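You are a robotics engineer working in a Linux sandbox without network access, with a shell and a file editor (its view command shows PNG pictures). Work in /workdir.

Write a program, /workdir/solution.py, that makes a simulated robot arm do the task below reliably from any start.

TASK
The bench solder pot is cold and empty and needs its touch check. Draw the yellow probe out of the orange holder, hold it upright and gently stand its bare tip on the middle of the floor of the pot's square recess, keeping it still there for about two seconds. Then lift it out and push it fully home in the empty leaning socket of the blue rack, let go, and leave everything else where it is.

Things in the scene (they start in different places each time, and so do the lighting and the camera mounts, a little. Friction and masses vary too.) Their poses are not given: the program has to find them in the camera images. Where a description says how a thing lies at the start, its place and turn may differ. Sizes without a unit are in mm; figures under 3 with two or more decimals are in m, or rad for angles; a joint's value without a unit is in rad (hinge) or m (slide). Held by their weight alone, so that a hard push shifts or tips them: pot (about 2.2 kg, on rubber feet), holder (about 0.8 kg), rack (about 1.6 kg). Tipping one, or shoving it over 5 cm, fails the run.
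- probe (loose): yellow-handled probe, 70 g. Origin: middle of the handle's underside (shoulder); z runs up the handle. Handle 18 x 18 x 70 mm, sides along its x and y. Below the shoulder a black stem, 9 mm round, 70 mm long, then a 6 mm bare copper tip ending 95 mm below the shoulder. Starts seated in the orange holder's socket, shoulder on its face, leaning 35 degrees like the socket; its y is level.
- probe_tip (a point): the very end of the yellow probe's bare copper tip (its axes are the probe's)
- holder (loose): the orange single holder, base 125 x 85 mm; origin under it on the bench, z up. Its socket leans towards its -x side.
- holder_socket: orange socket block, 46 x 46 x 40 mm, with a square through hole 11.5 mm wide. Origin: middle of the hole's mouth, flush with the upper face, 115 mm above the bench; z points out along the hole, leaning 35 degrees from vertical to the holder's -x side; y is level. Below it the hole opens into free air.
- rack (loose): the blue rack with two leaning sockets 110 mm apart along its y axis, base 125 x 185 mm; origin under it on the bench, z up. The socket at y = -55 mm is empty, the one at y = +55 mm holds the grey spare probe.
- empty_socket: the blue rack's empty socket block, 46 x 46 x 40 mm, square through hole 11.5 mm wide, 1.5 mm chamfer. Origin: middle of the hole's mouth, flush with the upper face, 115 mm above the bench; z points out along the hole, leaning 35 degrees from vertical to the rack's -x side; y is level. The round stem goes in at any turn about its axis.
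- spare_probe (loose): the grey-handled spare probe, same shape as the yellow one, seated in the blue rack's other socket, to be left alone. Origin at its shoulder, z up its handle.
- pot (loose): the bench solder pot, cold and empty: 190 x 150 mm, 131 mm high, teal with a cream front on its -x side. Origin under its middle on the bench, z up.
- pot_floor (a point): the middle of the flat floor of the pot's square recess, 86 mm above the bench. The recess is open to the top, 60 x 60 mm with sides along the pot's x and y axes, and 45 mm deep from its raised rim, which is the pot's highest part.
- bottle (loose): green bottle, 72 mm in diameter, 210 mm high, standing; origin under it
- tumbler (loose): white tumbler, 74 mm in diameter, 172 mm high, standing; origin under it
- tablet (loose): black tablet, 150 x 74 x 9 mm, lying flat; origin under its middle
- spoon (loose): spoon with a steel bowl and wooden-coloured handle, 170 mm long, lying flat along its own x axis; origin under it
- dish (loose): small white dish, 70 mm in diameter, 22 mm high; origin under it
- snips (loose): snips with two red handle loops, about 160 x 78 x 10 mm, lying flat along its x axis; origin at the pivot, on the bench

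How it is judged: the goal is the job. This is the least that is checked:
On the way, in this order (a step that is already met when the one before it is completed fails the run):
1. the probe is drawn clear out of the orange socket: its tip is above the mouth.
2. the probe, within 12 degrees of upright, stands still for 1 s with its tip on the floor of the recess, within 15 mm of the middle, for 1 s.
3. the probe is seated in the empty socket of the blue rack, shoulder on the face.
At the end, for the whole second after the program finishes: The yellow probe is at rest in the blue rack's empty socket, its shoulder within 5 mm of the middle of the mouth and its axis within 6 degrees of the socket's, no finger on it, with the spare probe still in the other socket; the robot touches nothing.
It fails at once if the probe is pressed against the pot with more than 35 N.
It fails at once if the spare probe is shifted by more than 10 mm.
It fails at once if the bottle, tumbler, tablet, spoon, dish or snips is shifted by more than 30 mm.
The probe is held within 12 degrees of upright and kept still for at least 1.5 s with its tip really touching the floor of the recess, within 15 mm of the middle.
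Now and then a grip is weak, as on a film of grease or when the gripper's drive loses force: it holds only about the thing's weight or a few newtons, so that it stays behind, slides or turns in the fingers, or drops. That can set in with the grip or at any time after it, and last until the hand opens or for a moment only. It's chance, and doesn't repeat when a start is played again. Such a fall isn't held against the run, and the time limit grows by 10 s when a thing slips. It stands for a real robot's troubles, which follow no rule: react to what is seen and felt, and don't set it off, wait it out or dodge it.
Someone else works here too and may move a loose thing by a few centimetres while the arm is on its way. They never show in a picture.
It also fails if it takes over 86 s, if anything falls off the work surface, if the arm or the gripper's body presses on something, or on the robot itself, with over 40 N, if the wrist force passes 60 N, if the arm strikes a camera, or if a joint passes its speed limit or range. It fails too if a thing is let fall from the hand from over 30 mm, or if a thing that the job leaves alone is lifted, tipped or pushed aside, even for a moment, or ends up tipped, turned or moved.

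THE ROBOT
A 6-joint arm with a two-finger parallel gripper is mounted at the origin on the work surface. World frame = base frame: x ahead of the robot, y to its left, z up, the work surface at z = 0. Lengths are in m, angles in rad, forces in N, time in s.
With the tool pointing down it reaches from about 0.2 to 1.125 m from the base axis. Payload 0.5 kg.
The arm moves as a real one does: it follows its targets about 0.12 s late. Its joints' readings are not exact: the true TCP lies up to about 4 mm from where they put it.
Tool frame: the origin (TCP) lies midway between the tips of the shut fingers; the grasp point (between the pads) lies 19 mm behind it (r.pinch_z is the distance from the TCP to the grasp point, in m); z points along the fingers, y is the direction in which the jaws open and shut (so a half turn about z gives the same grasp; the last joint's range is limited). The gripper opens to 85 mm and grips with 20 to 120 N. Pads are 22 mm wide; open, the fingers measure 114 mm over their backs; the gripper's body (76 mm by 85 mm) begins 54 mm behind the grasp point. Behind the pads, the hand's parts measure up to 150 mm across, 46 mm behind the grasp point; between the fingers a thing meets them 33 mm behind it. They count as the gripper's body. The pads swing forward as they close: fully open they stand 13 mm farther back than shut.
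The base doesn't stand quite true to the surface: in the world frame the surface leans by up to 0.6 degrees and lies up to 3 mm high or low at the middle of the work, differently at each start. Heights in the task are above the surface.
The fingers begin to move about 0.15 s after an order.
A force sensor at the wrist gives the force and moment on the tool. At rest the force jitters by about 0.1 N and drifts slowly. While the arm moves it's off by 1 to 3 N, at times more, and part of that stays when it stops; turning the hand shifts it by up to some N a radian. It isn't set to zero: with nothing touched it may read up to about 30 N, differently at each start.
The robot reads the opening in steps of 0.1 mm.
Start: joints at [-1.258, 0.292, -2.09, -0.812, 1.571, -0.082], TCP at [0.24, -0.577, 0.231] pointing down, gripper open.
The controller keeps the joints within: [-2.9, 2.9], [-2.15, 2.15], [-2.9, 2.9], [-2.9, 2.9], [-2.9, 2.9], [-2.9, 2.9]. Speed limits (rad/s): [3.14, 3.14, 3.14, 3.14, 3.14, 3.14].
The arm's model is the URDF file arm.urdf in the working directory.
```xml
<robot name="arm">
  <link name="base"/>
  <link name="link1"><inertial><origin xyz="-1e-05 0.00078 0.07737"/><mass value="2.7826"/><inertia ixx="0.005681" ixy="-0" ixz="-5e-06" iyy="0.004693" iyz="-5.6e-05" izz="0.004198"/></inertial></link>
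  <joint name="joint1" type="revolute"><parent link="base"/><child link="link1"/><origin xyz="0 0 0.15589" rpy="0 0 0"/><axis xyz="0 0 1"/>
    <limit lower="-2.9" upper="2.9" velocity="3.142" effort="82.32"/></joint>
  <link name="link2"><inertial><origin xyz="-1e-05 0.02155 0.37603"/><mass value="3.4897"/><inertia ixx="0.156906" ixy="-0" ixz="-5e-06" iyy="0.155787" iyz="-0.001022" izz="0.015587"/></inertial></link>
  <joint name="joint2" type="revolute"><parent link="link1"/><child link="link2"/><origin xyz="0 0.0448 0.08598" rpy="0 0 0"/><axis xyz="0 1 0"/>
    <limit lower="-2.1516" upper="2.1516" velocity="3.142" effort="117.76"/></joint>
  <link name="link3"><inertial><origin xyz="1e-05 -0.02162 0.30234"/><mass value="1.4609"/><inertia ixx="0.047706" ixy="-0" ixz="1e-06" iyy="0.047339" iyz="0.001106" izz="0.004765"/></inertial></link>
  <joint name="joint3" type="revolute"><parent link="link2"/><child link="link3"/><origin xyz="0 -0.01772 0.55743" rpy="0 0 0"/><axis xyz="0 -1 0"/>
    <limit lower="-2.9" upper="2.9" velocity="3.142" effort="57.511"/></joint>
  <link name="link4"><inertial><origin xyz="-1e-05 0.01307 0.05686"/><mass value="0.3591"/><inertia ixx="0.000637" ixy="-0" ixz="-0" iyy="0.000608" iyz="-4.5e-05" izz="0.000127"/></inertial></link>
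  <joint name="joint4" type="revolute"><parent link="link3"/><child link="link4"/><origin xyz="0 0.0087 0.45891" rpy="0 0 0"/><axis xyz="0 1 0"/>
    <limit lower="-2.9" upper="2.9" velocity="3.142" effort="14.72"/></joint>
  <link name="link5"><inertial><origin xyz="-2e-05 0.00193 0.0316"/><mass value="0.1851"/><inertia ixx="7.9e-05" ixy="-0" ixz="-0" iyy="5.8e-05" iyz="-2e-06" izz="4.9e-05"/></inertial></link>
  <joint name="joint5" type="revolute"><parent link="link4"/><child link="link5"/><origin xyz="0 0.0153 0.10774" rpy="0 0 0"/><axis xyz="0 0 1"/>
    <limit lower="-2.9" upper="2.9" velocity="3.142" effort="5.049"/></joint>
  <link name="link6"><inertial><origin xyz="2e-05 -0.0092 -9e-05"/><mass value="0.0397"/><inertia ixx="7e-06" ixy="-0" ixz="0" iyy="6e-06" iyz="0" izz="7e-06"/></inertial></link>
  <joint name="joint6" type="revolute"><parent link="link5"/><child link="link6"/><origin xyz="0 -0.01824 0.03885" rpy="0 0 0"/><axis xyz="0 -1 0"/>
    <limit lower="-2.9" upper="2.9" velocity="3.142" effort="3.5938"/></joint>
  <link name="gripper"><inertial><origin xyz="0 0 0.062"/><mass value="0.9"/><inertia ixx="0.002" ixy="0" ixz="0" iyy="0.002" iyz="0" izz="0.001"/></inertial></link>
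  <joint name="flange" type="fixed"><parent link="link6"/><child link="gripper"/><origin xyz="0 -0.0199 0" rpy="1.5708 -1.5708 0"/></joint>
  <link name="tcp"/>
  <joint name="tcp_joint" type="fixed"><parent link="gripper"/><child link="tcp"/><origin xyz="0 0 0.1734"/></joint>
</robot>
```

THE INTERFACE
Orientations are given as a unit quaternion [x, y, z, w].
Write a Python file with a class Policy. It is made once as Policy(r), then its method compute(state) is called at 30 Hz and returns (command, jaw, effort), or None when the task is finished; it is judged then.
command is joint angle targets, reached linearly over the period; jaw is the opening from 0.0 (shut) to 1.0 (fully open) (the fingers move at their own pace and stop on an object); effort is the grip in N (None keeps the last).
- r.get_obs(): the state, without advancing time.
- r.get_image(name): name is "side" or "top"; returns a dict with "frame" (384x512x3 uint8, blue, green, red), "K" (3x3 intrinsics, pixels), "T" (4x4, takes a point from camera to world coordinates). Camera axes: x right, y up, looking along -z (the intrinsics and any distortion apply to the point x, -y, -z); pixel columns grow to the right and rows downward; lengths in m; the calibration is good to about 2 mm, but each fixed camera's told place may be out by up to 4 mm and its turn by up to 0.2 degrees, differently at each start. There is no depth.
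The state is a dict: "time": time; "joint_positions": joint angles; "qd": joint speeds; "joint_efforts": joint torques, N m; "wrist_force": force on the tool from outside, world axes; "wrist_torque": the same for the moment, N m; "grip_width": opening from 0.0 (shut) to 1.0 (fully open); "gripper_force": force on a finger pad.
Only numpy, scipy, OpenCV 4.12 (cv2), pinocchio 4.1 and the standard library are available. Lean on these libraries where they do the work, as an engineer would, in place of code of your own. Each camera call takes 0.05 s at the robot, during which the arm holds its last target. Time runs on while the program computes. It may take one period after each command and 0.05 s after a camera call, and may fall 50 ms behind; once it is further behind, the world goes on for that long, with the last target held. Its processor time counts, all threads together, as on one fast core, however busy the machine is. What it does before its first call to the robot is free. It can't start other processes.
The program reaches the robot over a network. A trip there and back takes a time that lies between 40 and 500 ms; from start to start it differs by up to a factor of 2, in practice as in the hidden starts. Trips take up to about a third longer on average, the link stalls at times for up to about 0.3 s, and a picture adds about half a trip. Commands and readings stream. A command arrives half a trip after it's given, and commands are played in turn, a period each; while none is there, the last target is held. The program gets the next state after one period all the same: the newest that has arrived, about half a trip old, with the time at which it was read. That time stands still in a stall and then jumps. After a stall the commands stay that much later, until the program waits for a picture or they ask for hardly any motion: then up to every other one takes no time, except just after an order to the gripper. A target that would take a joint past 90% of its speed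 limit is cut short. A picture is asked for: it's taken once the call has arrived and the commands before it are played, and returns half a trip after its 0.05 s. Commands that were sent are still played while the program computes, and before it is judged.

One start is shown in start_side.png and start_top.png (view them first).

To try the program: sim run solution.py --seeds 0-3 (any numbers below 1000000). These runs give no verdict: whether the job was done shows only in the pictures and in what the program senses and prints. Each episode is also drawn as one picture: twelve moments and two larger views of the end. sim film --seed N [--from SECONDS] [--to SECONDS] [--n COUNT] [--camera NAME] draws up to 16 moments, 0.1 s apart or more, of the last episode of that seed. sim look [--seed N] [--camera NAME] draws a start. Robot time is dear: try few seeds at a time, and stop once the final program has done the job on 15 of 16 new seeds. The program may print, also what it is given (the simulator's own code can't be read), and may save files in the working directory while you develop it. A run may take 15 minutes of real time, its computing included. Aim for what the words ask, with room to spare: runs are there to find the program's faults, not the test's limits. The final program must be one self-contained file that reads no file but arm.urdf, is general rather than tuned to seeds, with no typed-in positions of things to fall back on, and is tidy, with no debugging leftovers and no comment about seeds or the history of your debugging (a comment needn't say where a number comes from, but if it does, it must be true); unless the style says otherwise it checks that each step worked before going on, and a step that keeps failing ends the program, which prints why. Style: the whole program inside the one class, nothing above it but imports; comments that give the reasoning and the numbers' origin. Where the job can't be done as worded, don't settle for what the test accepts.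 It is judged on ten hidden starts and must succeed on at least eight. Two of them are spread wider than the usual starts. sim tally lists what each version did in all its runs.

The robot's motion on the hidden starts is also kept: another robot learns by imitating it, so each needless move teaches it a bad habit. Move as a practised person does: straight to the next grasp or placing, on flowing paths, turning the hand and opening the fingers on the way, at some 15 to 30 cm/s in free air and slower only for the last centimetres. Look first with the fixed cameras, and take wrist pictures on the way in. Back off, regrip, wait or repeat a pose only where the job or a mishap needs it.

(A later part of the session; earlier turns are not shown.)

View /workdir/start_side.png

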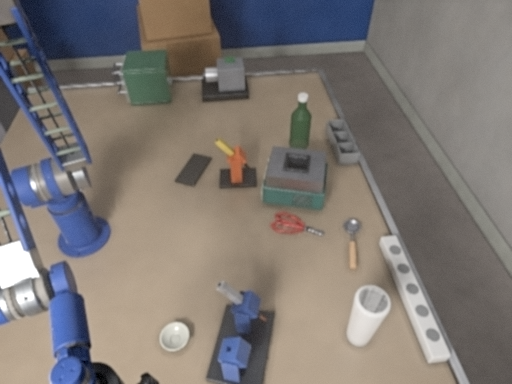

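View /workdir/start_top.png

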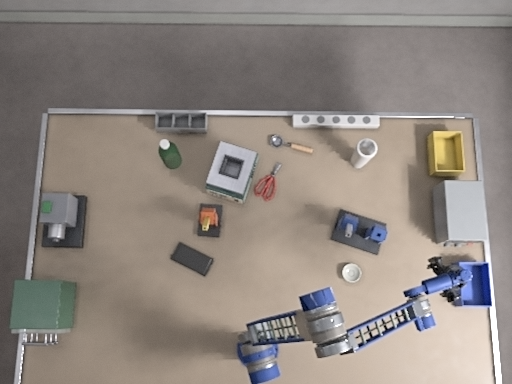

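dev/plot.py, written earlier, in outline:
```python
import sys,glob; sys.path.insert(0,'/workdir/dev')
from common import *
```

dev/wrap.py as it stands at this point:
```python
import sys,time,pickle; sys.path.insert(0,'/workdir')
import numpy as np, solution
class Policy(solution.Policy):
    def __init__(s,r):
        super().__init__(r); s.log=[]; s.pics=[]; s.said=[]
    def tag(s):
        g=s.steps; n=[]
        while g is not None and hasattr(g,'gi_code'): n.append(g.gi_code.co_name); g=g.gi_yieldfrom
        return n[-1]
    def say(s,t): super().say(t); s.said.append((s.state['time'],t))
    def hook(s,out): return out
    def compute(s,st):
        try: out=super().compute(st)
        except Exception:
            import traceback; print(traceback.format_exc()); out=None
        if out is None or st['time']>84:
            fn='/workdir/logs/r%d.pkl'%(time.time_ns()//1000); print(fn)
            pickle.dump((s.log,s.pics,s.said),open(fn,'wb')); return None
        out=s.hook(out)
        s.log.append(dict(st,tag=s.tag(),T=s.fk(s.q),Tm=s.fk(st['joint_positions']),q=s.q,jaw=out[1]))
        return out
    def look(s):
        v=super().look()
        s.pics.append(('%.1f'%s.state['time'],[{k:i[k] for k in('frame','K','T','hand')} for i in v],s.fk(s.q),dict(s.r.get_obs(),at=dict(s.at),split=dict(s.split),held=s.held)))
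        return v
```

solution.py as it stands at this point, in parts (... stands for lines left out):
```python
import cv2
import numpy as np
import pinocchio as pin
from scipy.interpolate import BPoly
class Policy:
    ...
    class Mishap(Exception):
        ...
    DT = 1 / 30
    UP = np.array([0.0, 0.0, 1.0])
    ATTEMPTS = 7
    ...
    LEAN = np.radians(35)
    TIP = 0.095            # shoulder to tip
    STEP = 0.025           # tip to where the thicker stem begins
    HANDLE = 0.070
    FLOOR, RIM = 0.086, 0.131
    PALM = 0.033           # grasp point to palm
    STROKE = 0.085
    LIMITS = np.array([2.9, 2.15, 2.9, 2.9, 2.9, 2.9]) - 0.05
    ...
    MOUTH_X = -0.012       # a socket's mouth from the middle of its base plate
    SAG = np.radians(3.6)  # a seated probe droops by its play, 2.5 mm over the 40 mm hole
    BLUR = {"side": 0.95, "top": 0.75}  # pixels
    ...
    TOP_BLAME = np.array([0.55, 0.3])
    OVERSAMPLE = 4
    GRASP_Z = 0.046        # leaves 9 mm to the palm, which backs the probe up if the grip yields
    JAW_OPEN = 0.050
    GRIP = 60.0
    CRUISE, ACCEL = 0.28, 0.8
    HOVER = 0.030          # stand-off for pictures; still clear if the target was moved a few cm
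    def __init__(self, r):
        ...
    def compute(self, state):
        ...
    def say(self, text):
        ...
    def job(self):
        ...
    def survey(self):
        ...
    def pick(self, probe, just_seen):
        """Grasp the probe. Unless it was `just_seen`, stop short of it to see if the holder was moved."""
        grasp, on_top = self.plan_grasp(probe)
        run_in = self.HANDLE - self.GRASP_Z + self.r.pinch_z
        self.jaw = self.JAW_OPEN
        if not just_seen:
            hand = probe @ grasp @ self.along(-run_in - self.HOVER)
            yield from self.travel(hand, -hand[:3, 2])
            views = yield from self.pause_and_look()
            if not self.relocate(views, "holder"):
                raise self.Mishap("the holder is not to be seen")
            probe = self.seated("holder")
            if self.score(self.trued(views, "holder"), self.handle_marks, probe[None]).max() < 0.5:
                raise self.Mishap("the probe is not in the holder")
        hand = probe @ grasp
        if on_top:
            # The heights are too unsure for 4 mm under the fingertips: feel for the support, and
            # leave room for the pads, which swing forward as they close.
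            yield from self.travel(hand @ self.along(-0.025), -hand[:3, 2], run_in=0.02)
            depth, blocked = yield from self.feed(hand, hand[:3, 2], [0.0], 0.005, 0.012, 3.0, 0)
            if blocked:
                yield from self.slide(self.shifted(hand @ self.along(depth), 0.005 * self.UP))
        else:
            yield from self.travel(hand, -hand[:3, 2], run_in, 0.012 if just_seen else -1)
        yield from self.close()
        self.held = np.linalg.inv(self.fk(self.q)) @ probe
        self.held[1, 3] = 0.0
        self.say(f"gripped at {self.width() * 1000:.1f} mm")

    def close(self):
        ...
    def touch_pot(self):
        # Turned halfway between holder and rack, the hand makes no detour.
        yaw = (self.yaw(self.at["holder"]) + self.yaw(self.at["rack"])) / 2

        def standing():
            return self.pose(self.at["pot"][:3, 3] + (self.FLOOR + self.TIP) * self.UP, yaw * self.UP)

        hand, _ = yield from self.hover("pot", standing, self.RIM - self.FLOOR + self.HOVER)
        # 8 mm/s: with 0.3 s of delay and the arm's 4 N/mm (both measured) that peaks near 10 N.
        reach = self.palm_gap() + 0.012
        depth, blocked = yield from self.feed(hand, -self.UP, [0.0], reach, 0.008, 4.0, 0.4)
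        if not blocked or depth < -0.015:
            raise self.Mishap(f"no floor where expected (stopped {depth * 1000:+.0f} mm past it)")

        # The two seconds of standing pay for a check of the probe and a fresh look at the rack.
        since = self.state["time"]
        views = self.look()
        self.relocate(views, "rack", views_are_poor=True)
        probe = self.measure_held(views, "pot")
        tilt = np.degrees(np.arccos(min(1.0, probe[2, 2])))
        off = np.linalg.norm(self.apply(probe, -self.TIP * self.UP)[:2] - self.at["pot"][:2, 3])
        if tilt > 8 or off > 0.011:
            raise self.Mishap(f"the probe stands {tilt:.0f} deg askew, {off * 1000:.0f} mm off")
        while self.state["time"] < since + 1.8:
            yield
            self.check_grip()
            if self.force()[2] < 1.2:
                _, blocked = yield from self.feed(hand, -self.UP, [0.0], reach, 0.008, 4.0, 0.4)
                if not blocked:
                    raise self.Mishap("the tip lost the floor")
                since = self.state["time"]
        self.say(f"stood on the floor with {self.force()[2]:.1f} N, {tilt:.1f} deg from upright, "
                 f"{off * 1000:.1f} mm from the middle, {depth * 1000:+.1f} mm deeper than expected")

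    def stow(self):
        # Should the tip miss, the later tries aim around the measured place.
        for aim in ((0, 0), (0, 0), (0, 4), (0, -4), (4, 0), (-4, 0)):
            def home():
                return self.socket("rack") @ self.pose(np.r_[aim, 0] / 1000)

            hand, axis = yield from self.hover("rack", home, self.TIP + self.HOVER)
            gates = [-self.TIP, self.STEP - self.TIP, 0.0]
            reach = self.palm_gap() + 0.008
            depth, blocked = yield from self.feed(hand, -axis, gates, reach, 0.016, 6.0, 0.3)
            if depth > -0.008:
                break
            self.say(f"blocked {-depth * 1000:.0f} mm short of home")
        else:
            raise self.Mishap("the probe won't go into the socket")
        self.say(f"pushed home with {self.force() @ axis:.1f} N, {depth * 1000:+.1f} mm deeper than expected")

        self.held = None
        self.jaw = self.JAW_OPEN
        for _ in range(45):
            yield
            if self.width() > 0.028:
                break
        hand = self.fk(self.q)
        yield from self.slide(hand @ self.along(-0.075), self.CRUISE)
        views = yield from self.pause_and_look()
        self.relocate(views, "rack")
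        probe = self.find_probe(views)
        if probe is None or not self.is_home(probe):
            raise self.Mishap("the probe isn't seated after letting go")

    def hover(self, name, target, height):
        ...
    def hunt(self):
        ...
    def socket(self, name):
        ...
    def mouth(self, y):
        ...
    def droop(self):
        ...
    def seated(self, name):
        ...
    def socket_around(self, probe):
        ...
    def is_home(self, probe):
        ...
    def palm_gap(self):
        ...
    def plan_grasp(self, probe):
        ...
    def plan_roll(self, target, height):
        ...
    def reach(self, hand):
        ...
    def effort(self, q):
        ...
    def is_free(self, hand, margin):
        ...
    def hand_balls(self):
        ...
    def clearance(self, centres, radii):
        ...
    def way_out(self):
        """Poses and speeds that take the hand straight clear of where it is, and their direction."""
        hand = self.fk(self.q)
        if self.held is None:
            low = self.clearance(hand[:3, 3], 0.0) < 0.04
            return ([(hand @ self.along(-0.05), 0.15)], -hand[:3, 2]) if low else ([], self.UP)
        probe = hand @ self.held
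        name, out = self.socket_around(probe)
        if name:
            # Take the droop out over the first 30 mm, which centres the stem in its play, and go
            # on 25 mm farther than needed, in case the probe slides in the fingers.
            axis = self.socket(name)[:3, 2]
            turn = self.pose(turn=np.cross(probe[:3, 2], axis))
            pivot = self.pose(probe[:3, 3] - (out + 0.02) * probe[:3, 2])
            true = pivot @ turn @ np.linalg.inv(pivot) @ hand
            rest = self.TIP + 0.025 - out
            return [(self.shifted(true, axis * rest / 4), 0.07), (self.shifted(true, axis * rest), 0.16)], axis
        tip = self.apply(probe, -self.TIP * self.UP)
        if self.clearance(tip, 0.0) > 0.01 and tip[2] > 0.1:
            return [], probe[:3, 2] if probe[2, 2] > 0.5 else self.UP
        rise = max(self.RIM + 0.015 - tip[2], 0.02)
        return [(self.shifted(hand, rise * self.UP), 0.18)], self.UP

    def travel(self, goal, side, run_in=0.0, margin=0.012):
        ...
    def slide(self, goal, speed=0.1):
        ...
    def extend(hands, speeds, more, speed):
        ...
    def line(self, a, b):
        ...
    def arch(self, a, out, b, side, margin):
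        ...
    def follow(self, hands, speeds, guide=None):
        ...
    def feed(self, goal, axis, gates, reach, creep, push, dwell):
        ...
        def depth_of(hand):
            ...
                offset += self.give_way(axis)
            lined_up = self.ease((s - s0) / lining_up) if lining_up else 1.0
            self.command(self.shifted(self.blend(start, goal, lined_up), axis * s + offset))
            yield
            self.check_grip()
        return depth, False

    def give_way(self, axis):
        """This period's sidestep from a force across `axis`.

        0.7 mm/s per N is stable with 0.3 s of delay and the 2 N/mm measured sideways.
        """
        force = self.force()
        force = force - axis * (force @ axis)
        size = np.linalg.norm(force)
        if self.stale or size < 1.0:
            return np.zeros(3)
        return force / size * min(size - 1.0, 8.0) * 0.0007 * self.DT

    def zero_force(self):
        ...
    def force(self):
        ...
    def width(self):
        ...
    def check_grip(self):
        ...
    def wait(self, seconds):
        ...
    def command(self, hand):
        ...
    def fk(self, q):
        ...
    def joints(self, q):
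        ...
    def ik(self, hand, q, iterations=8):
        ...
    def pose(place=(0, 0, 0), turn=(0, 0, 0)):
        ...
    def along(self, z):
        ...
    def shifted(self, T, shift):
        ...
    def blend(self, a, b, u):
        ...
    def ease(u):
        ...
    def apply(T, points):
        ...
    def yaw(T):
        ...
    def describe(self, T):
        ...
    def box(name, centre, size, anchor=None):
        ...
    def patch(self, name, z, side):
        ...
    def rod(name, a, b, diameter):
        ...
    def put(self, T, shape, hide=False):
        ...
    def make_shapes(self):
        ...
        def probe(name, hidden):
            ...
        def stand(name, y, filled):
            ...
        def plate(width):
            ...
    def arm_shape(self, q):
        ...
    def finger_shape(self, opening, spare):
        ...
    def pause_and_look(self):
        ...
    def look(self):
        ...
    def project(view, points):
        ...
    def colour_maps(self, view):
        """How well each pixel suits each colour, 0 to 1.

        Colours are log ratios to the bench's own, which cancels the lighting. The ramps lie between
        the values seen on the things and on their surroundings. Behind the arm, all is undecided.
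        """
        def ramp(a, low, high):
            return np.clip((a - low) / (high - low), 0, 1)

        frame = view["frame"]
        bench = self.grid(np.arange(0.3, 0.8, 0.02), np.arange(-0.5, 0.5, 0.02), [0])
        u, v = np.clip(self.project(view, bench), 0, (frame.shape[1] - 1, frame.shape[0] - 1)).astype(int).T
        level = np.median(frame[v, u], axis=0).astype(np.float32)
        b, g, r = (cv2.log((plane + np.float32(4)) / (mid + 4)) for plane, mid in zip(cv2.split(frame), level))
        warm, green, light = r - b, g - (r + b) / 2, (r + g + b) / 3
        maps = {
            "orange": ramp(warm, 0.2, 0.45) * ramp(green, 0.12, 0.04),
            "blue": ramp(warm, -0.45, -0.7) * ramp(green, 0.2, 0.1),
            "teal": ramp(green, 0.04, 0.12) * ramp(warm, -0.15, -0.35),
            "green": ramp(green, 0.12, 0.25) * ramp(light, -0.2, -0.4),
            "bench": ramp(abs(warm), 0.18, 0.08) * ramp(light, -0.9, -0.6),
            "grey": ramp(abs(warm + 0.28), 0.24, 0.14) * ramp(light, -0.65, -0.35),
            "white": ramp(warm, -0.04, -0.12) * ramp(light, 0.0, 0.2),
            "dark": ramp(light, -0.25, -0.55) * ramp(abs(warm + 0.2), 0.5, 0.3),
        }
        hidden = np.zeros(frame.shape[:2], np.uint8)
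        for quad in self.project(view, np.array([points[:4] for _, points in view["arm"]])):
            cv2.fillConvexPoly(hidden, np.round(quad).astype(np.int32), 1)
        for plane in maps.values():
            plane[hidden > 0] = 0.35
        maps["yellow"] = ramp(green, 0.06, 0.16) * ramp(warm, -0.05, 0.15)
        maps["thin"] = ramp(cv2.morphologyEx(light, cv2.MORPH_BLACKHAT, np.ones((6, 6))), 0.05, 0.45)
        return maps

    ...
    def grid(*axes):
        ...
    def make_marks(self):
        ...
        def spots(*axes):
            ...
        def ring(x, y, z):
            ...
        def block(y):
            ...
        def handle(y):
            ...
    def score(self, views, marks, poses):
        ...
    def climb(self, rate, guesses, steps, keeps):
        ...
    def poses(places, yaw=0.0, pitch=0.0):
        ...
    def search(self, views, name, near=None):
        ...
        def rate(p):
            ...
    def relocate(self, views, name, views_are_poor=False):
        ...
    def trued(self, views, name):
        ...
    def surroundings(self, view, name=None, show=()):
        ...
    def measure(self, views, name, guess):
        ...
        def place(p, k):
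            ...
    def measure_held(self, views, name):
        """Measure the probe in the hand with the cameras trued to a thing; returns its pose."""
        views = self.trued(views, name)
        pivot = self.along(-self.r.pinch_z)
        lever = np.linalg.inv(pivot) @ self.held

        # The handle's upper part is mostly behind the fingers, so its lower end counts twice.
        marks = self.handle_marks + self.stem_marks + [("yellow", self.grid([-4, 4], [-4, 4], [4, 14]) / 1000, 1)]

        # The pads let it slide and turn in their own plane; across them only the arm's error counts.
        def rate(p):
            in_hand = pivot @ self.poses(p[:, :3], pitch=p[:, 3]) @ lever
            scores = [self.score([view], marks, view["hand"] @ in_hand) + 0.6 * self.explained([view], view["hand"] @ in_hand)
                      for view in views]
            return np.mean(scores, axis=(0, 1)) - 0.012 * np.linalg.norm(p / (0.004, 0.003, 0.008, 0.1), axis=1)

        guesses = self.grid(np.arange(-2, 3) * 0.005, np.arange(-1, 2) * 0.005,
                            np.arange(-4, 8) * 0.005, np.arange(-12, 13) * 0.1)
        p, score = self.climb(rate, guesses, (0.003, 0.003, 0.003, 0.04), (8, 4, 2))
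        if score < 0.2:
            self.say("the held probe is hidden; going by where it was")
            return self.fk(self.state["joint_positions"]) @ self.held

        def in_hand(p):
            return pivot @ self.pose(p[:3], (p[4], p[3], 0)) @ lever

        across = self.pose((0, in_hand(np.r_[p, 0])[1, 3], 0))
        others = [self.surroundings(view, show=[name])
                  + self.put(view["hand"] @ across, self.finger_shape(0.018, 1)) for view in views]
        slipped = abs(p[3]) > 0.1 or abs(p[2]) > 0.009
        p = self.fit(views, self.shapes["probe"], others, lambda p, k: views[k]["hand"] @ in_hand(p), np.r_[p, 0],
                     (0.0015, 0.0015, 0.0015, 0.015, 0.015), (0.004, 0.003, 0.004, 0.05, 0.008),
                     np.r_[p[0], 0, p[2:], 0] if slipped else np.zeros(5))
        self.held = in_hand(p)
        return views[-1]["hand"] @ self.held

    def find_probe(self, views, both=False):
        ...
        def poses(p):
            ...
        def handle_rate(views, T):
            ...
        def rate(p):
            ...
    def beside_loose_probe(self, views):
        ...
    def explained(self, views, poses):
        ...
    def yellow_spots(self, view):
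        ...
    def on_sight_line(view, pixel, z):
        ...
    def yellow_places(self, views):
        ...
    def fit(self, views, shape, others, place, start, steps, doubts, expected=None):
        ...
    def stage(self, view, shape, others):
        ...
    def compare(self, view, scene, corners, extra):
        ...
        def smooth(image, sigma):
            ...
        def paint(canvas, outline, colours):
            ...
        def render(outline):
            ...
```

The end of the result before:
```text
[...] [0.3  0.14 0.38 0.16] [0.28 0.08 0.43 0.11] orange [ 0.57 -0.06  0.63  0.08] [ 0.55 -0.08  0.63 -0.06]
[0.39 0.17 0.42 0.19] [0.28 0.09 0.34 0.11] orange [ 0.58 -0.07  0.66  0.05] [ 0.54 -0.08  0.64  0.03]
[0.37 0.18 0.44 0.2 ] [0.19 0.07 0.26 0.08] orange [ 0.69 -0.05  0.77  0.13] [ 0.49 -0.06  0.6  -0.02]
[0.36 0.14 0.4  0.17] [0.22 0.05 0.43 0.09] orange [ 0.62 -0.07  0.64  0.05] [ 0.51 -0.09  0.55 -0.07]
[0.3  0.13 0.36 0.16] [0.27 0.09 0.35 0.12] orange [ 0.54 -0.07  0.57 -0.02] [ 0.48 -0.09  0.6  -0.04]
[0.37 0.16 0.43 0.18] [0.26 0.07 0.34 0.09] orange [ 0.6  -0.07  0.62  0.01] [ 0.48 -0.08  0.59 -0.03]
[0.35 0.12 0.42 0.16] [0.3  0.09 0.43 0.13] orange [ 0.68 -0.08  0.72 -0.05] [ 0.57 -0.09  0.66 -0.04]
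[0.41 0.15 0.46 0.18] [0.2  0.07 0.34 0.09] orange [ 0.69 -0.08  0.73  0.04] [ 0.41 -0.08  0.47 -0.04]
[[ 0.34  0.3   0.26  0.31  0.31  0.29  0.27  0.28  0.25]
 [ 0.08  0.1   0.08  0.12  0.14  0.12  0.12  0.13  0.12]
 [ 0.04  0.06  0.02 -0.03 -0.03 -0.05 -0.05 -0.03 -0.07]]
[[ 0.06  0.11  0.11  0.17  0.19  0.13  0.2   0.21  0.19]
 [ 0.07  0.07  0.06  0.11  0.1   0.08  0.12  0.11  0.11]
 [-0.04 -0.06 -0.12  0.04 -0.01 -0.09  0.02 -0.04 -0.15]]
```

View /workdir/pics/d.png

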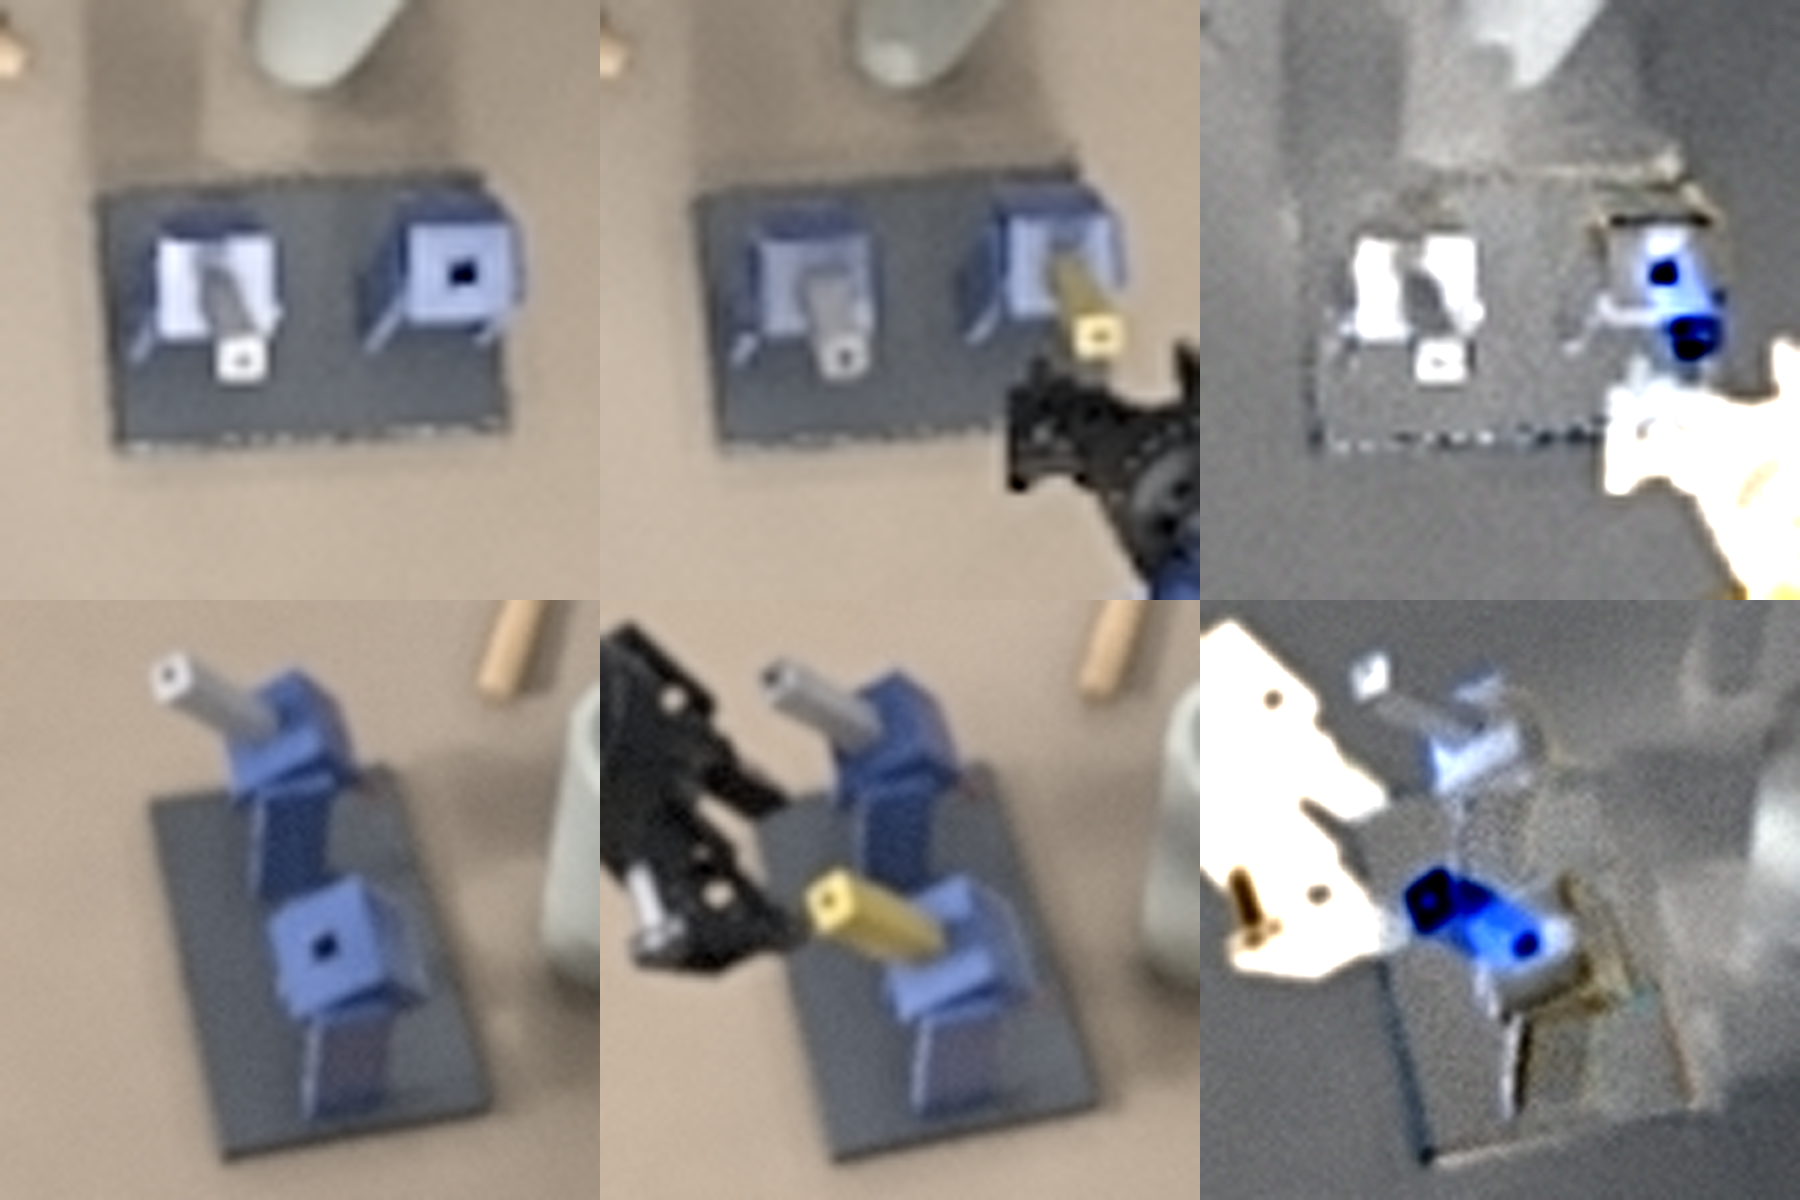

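```bash
cd /workdir; cat > dev/lag.py <<'E'
import sys,glob; sys.path.insert(0,'dev')
from plot import *
np.set_printoptions(precision=4,suppress=True,linewidth=190)
for f in sorted(glob.glob('logs/*.pkl'))[-int(sys.argv[1]):]:
    log=pickle.load(open(f,'rb'))[0]; g=lambda k:np.array([l[k] for l in log])
    t=g('time'); E=g('q')-g('joint_positions'); Qd=np.gradient(g('q'),axis=0)*30; V=g('qd')
    # steady samples: commanded velocity nearly constant over the last 12 ticks
    ok=[i for i in range(14,len(t)-1) if np.abs(Qd[i-12:i]-Qd[i]).max()<.25*np.abs(Qd[i]).max() and np.abs(Qd[i]).max()>.005 and abs(t[i]-t[i-12]-.4)<.05]
    print(f,len(ok))
    for j in range(6):
        k=[i for i in ok if abs(V[i,j])>.003]
        v=(Qd[k,j]+V[k,j])/2
        if len(k)>10: 
            A=np.c_[v,np.sign(v)/1000,np.ones(len(k))/1000]; w=1/(.02+abs(v)); c=np.linalg.lstsq(A*w[:,None],E[k,j]*w,rcond=None)[0]; print(j+1,len(k),c)
log=pickle.load(open(f,'rb'))[0]
for l in log:
    if 7.1<l['time']<8.5:
        R=l['T'][:3,:3]; print('%.2f'%l['time'],(l['q']-l['joint_positions']).round(4)*1000,(l['Tm']-l['T'])[:3,3]@R*1000,l['wrist_torque'][1].round(2))
print(R)
E
python dev/lag.py 2
```

```text
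logs/e1799214476881396821.pkl 317
1 270 [  0.3234 -13.3952  13.3316]
2 313 [ 0.3479 -2.9881  2.2529]
3 285 [ 0.3392 -0.2146  0.0997]
4 316 [0.2964 4.7386 4.4025]
5 215 [ 0.3149 -0.1117 -0.1055]
6 266 [  0.3382 -19.7495  19.6057]
logs/r1799215190933203.pkl 37
1 32 [ 0.3158 -0.5288  0.2385]
2 37 [ 0.3028  0.6768 -0.8042]
3 37 [ 0.2853  1.9431 -1.8329]
4 37 [ 0.3199 -3.607  -2.7796]
5 35 [0.2811 1.886  1.6975]
6 37 [ 0.3223 -0.295   0.0658]
7.12 [ 0.2 -0.2  0.  -0.2 -0.5 -0. ] [-0.1607  0.0159  0.1446] 0.6
7.16 [ 0.2 -1.  -0.2  0.9 -1.3  0.2] [-0.2531 -0.1708  0.3299] 0.51
7.17 [ 0.3 -2.5 -0.4  2.9 -0.9  0.5] [-0.3126 -0.1694  0.6404] 0.49
7.22 [ 0.5 -5.3 -0.7  6.5 -0.2  1.2] [-0.4183 -0.1551  1.2374] 0.5
7.25 [ 0.7 -9.6 -1.2 12.1  1.   2.2] [-0.5619 -0.1516  2.176 ] 0.52
7.28 [  1.1 -15.6  -1.9  19.8   2.6   3.6] [-0.7495 -0.1398  3.4603] 0.51
7.33 [  1.4 -22.4  -2.7  28.7   4.4   5.1] [-0.9657 -0.1469  4.9324] 0.5
7.35 [  1.8 -30.2  -3.5  38.7   6.5   6.9] [-1.2031 -0.138   6.5921] 0.52
7.39 [  2.3 -38.2  -4.3  49.3   8.7   8.7] [-1.4225 -0.1417  8.3263] 0.5
7.42 [  2.7 -46.3  -5.   59.9  10.9  10.5] [-1.6351 -0.1342 10.0689] 0.51
7.46 [  3.1 -54.4  -5.7  70.5  12.9  12.3] [-1.8673 -0.1459 11.8043] 0.49
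7.49 [  3.5 -62.3  -6.4  80.2  14.8  14.1] [-2.2205 -0.1508 13.6193] 0.38
7.53 [  4.  -68.9  -7.2  86.8  16.7  15.8] [-2.5634 -0.0985 15.3958] -0.0
7.53 [  4.4 -76.3  -7.7  96.1  18.7  17.5] [-2.8064 -0.0346 17.0603] -0.01
7.57 [  4.8 -80.5  -7.9  99.2  19.9  18.3] [-3.2007  0.1734 18.3859] 0.31
7.62 [  5.2 -79.8  -8.3  95.9  19.3  17.4] [-3.1473  0.0821 18.7381] 0.52
7.65 [  5.6 -80.4  -8.7  96.8  19.3  17.2] [-2.6822 -0.1479 18.9973] 0.53
7.69 [  5.9 -77.9  -8.8  94.5  18.   16.5] [-2.0592 -0.4482 18.5438] 0.94
7.72 [  6.3 -79.3  -8.7  96.7  17.8  16.8] [-1.8877 -0.4922 18.9002] 1.05
7.76 [  6.7 -76.5  -7.9  94.1  17.2  16.3] [-1.4757 -0.2713 18.2711] 1.05
7.78 [  7.2 -78.5  -7.5  97.9  18.1  16.8] [-1.1973 -0.122  18.6712] 0.99
7.82 [  8.5 -79.   -7.7  98.3  17.2  17.3] [-0.7446  0.022  19.1368] 0.95
7.84 [ 11.8 -82.6  -9.1  99.8  14.2  19.3] [-0.3923  0.1286 21.0407] 0.96
7.89 [ 15.7 -82.  -10.4  95.2   9.1  20.7] [ 0.1718  0.2667 22.2727] 0.96
7.92 [ 19.8 -87.4 -12.3  97.7   5.   23.5] [ 0.4533  0.2562 24.9059] 0.96
7.95 [ 24.5 -96.4 -14.3 104.6   1.4  27.2] [ 0.6498  0.2548 28.4216] 0.95
7.97 [  29.5 -106.7  -16.2  113.    -2.4   31.3] [ 0.8228  0.2529 32.2914] 0.92
8.03 [  34.5 -111.5  -17.9  114.2   -7.8   34.3] [ 1.1816  0.2439 35.0027] 0.87
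8.06 [  39.5 -120.3  -19.5  120.9  -11.9   38. ] [ 1.4384  0.2361 38.4616] 0.83
8.09 [  43.9 -128.8  -20.6  128.2  -15.3   41.4] [ 1.6423  0.235  41.6435] 0.86
8.12 [  47.6 -136.8  -21.   136.   -17.8   44.4] [ 1.7649  0.2133 44.3715] 0.82
8.16 [  50.6 -143.7  -20.8  143.6  -20.    46.9] [ 1.7941  0.1195 46.5615] 0.65
8.19 [  53.  -149.3  -20.1  150.7  -22.1   48.9] [ 1.7961 -0.0672 48.1812] 0.5
8.20 [  57.8 -163.7  -20.5  166.9  -24.2   53.8] [ 1.8268 -0.1107 52.5017] 0.48
8.23 [  59.5 -167.7  -19.   172.9  -24.9   55.3] [ 1.8756 -0.1371 53.5282] 0.48
8.29 [  56.9 -158.7  -15.7  165.9  -23.9   52.7] [ 1.9339 -0.2016 50.4006] 0.48
8.32 [  57.6 -160.1  -13.8  169.8  -24.1   53.6] [ 1.9671 -0.2425 50.5515] 0.49
8.36 [  58.1 -161.   -11.7  173.3  -24.3   54.3] [ 2.0098 -0.2811 50.568 ] 0.49
8.39 [  58.7 -161.8   -9.7  176.8  -24.5   55. ] [ 2.047  -0.3367 50.5792] 0.5
8.43 [  59.1 -163.5   -7.4  181.8  -24.4   55.7] [ 2.0244 -0.4637 50.7508] 0.49
8.44 [  59.9 -174.4   -4.6  199.5  -23.8   57. ] [ 1.5695 -1.0524 53.0592] 0.48
8.47 [  54.9 -176.6   -0.2  210.2  -20.    52.7] [ 0.6982 -2.2217 51.9127] 0.48
[[ 0.8229 -0.0495  0.5661]
 [-0.0374 -0.9988 -0.0329]
 [ 0.567   0.006  -0.8237]]
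```

```bash
cd /workdir; cat > dev/ed.py <<'E'
s=open('/workdir/solution.py').read()
def rep(a,b,n=1):
    global s
    assert s.count(a)==n,(s.count(a),a); s=s.replace(a,b)
def between(a,b,new):
    global s
    i=s.index(a); j=s.index(b,i); s=s[:i]+new+s[j:]
def save(): open('/workdir/solution.py','w').write(s)
E
cat > /tmp/e.py <<'E'
exec(open('/workdir/dev/ed.py').read())
between("    def feed(","    def give_way(",'''    def feed(self, goal, axis, gates, reach, push):
        """Advance along `axis` through the hand's pose `goal` until something steadily resists.

        Depths count from the goal. `gates` are stretches (from, to, speed) where contact is to be
        expected and the hand creeps; the last one lasts up to `reach`. Once in contact it settles
        near the force `push`. Returns the depth and whether it was blocked.
        """
        def depth_of(hand):
            return (hand[:3, 3] - goal[:3, 3]) @ axis

        start = self.fk(self.q)
        s = s0 = depth_of(start)
        start = self.shifted(start, -axis * s0)
        lining_up = np.clip(gates[0][0] - 0.004 - s0, 0.0, 0.025)
        offset, v, contact, steady = np.zeros(3), 0.0, None, 0
        for tick in range(450):
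            depth = depth_of(self.fk(self.state["joint_positions"]))
            if tick <= 5 and lining_up:
                self.zero_force()    # these readings date from before the arm began to move
            resistance = -self.force() @ axis
            # The noise grows with speed: about 0.3 N at a creep and 1 N at 5 cm/s.
            if contact is None and tick > 5 and resistance > 1.2 + 40 * v:
                contact, v = depth, 0.0
                s = min(s, depth + 0.002)    # drop the lead that the delay has built up
            if contact is None:
                self.tare = self.tare - 0.05 * resistance * axis    # follows the sensor's drift
                # The target slows for a gate ahead, and speeds up when the hand itself is through.
                limit = min(creep + 5 * max(first - s, depth - last, 0) for first, last, creep in gates)
                v = min(limit, 0.12, v + 0.5 * self.DT)
                # In a stall of the link the target mustn't run on into a contact.
                if v > 0.02 or (self.stale < 3 and s - depth < 0.002 + 0.5 * v):
                    s += v * self.DT
                if depth > reach:
                    return depth, False
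            elif 0.5 * push < resistance < 2 * push:
                steady += 1
                if steady > 10:    # longer than the delay, so all that was ordered has happened
                    return depth, True
            elif not self.stale:
                steady = 0
                s += 0.0008 * np.clip(push - resistance, -7, 7) * self.DT
                if resistance < 0.8 or depth > contact + 0.003:
                    contact = None
            if len(gates) > 1 and gates[0][0] < depth < gates[-1][0]:
                offset += self.give_way(axis)
            lined_up = self.ease((s - s0) / lining_up) if lining_up else 0.0
            self.command(self.shifted(self.blend(start, goal, lined_up), axis * s + offset))
            yield
            self.check_grip()
        return depth, False

''')
rep("self.feed(hand, hand[:3, 2], [0.0], 0.005, 0.012, 3.0, 0)","self.feed(hand, hand[:3, 2], [(-0.005, 1, 0.01)], 0.005, 3.0)")
between("        hand, _ = yield from self.hover(\"pot\"","        if not blocked or depth <",'''        before = self.held
        hand, _ = yield from self.hover("pot", standing, self.RIM - self.FLOOR + self.HOVER)
        # Here only the side camera sees the probe, and it may take an error in y for one in height,
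        # so the creep starts early enough for the former estimate too. At 6.5 mm/s, with 0.3 s of
        # delay and the arm's 4 N/mm (both measured), the force stays under 10 N.
        doubt = np.clip((hand @ self.held - hand @ before)[2, 3], 0.0, 0.008)
        gates, reach = [(-0.004 - doubt, 1, 0.0065)], self.palm_gap() + 0.014
        depth, blocked = yield from self.feed(hand, -self.UP, gates, reach, 4.0)
''')
rep("self.feed(hand, -self.UP, [0.0], reach, 0.008, 4.0, 0.4)","self.feed(hand, -self.UP, gates, reach, 4.0)")
between("            gates = [-self.TIP,","            if depth > -0.008",'''            # It creeps where the tip, the stem and the shoulder meet the mouth; the shoulder slowest,
            # as the rack was seen to slide under less than 9 N.
            gates = [(-self.TIP - 0.002, -self.TIP + 0.002, 0.010),
                     (self.STEP - self.TIP - 0.001, self.STEP - self.TIP + 0.001, 0.014), (-0.002, 1, 0.005)]
            depth, blocked = yield from self.feed(hand, -axis, gates, self.palm_gap() + 0.008, 3.5)
''')
rep("ramp(green, 0.06, 0.16) * ramp(warm, -0.05, 0.15)","ramp(green, 0.03, 0.09) * ramp(warm, 0.04, 0.16)")
rep("(0.004, 0.003, 0.008, 0.1)","(0.004, 0.005, 0.007, 0.1)")
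rep("(0.004, 0.003, 0.004, 0.05, 0.008)","(0.004, 0.005, 0.003, 0.05, 0.008)")
rep("(out + 0.02) * probe","(out + 0.008) * probe")
rep("axis * rest / 4), 0.07)","axis * rest / 4), 0.06)")
rep("since + 1.8","since + 1.9")
save()
E
python /tmp/e.py; sim run dev/wrap.py --seeds 2-5
```

```text
seed 2: ran (52.16 s, 1.91 s of it while the program computed)
  peaks (forces smoothed over 0.04 s; joint_speed as a share of its limit): {'wrist_N': 12.32, 'joint_speed': 0.36}
  printed:
      0.0 s  pot at [468.8  12.7   0. ] mm, turned -13.6 deg
      0.0 s  holder at [585.  369.1   0. ] mm, turned -18.5 deg
      0.0 s  rack at [ 628.3 -246.8    0. ] mm, turned -13.7 deg
      7.4 s  gripped at 17.2 mm
      8.5 s  mishap: the probe slipped out of the fingers
      9.2 s  probe found at [569.  374.5 118.7] mm, turned -18.1 deg
     11.8 s  gripped at 17.2 mm
     14.9 s  over the pot: tip off by [9.1 0.3 1. ] mm, 3.5 deg
     20.0 s  mishap: the probe stands 7 deg askew, 22 mm off
     21.6 s  over the pot: tip off by [10.3 -1.9  3. ] mm, 7.6 deg
     22.9 s  over the pot: tip off by [-1.7 -3.3  1.1] mm, 1.8 deg
     31.9 s  stood on the floor with 5.9 N, 1.7 deg from upright, 4.8 mm from the middle, +13.9 mm deeper than expected
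     34.1 s  over the rack: tip off by [-21.4   0.5  -1.9] mm, 6.5 deg
     35.5 s  over the rack: tip off by [ 14.6 -11.7  15.5] mm, 4.4 deg
     36.8 s  over the rack: tip off by [10.6 -4.1  7.3] mm, 4.6 deg
     39.0 s  blocked 95 mm short of home
     39.8 s  over the rack: tip off by [-48.   11.5   6.3] mm, 17.6 deg
     41.4 s  over the rack: tip off by [31.3 -5.9  1.7] mm, 10.7 deg
     42.9 s  over the rack: tip off by [ 1.6 -0.3 -0. ] mm, 0.5 deg
     48.9 s  pushed home with 6.3 N, +2.2 mm deeper than expected
     50.2 s  done: the probe is home in the rack
    /workdir/logs/r1799215413787596.pkl
seed 3: ran (85.8 s, 0.6 s of it while the program computed)
  peaks (forces smoothed over 0.04 s; joint_speed as a share of its limit): {'wrist_N': 14.57, 'joint_speed': 0.35}; upsets: ['pot was moved 25 mm at 10.5 s']
  printed:
      0.0 s  pot at [501.2   7.6   0. ] mm, turned 2.8 deg
      0.0 s  holder at [436.9 296.7   0. ] mm, turned -14.5 deg
      0.0 s  rack at [ 558.4 -340.8    0. ] mm, turned 0.9 deg
      7.2 s  gripped at 17.2 mm
     10.5 s  the pot is now at [488.5  30.3   0. ] mm, turned 2.7 deg
     10.5 s  over the pot: tip off by [14.4 -6.  -9.3] mm, 0.6 deg
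     11.8 s  over the pot: tip off by [ 3.   0.1 -9.7] mm, 2.3 deg
     83.5 s  stood on the floor with 5.8 N, 1.8 deg from upright, 4.3 mm from the middle, +22.6 mm deeper than expected
    /workdir/logs/r1799215435285713.pkl
seed 4: ran (36.73 s, 0.88 s of it while the program computed)
  peaks (forces smoothed over 0.04 s; joint_speed as a share of its limit): {'wrist_N': 13.28, 'joint_speed': 0.33}
  printed:
      0.0 s  pot at [606.4 -16.4   0. ] mm, turned -0.4 deg
      0.0 s  holder at [550.7 405.5   0. ] mm, turned -17.3 deg
      0.0 s  rack at [ 599.8 -273.     0. ] mm, turned 10.1 deg
      7.4 s  gripped at 17.2 mm
     11.0 s  over the pot: tip off by [ 1.  -2.9  2.6] mm, 0.4 deg
     15.4 s  stood on the floor with 6.8 N, 0.4 deg from upright, 6.1 mm from the middle, -4.8 mm deeper than expected
     17.8 s  over the rack: tip off by [ 0.8  9.3 -5.2] mm, 0.6 deg
     33.4 s  pushed home with 8.1 N, +0.7 mm deeper than expected
     34.7 s  done: the probe is home in the rack
    /workdir/logs/r1799215385387704.pkl
seed 5: ran (29.07 s, 0.88 s of it while the program computed)
  peaks (forces smoothed over 0.04 s; joint_speed as a share of its limit): {'wrist_N': 7.79, 'joint_speed': 0.4}
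  printed:
      0.0 s  pot at [ 614.3 -116.5    0. ] mm, turned -14.4 deg
      0.0 s  holder at [513.6 180.6   0. ] mm, turned -3.9 deg
      0.0 s  rack at [ 515.3 -392.1    0. ] mm, turned 9.6 deg
      6.5 s  gripped at 17.2 mm
      9.9 s  over the pot: tip off by [  1.2  13.  -15.7] mm, 0.9 deg
     11.1 s  over the pot: tip off by [ 2.3 -2.3 -1.1] mm, 0.9 deg
     18.1 s  stood on the floor with 7.5 N, 1.5 deg from upright, 2.9 mm from the middle, +14.6 mm deeper than expected
     20.8 s  over the rack: tip off by [ 1.2 -9.3 20. ] mm, 0.7 deg
     25.9 s  pushed home with 6.5 N, -1.9 mm deeper than expected
     27.2 s  done: the probe is home in the rack
    /workdir/logs/r1799215382018368.pkl
seed 2 drawn, picture: /workdir/pics/film_20_2.png
seed 3 drawn, picture: /workdir/pics/film_20_3.png
seed 4 drawn, picture: /workdir/pics/film_20_4.png
seed 5 drawn, picture: /workdir/pics/film_20_5.png
4 run
```

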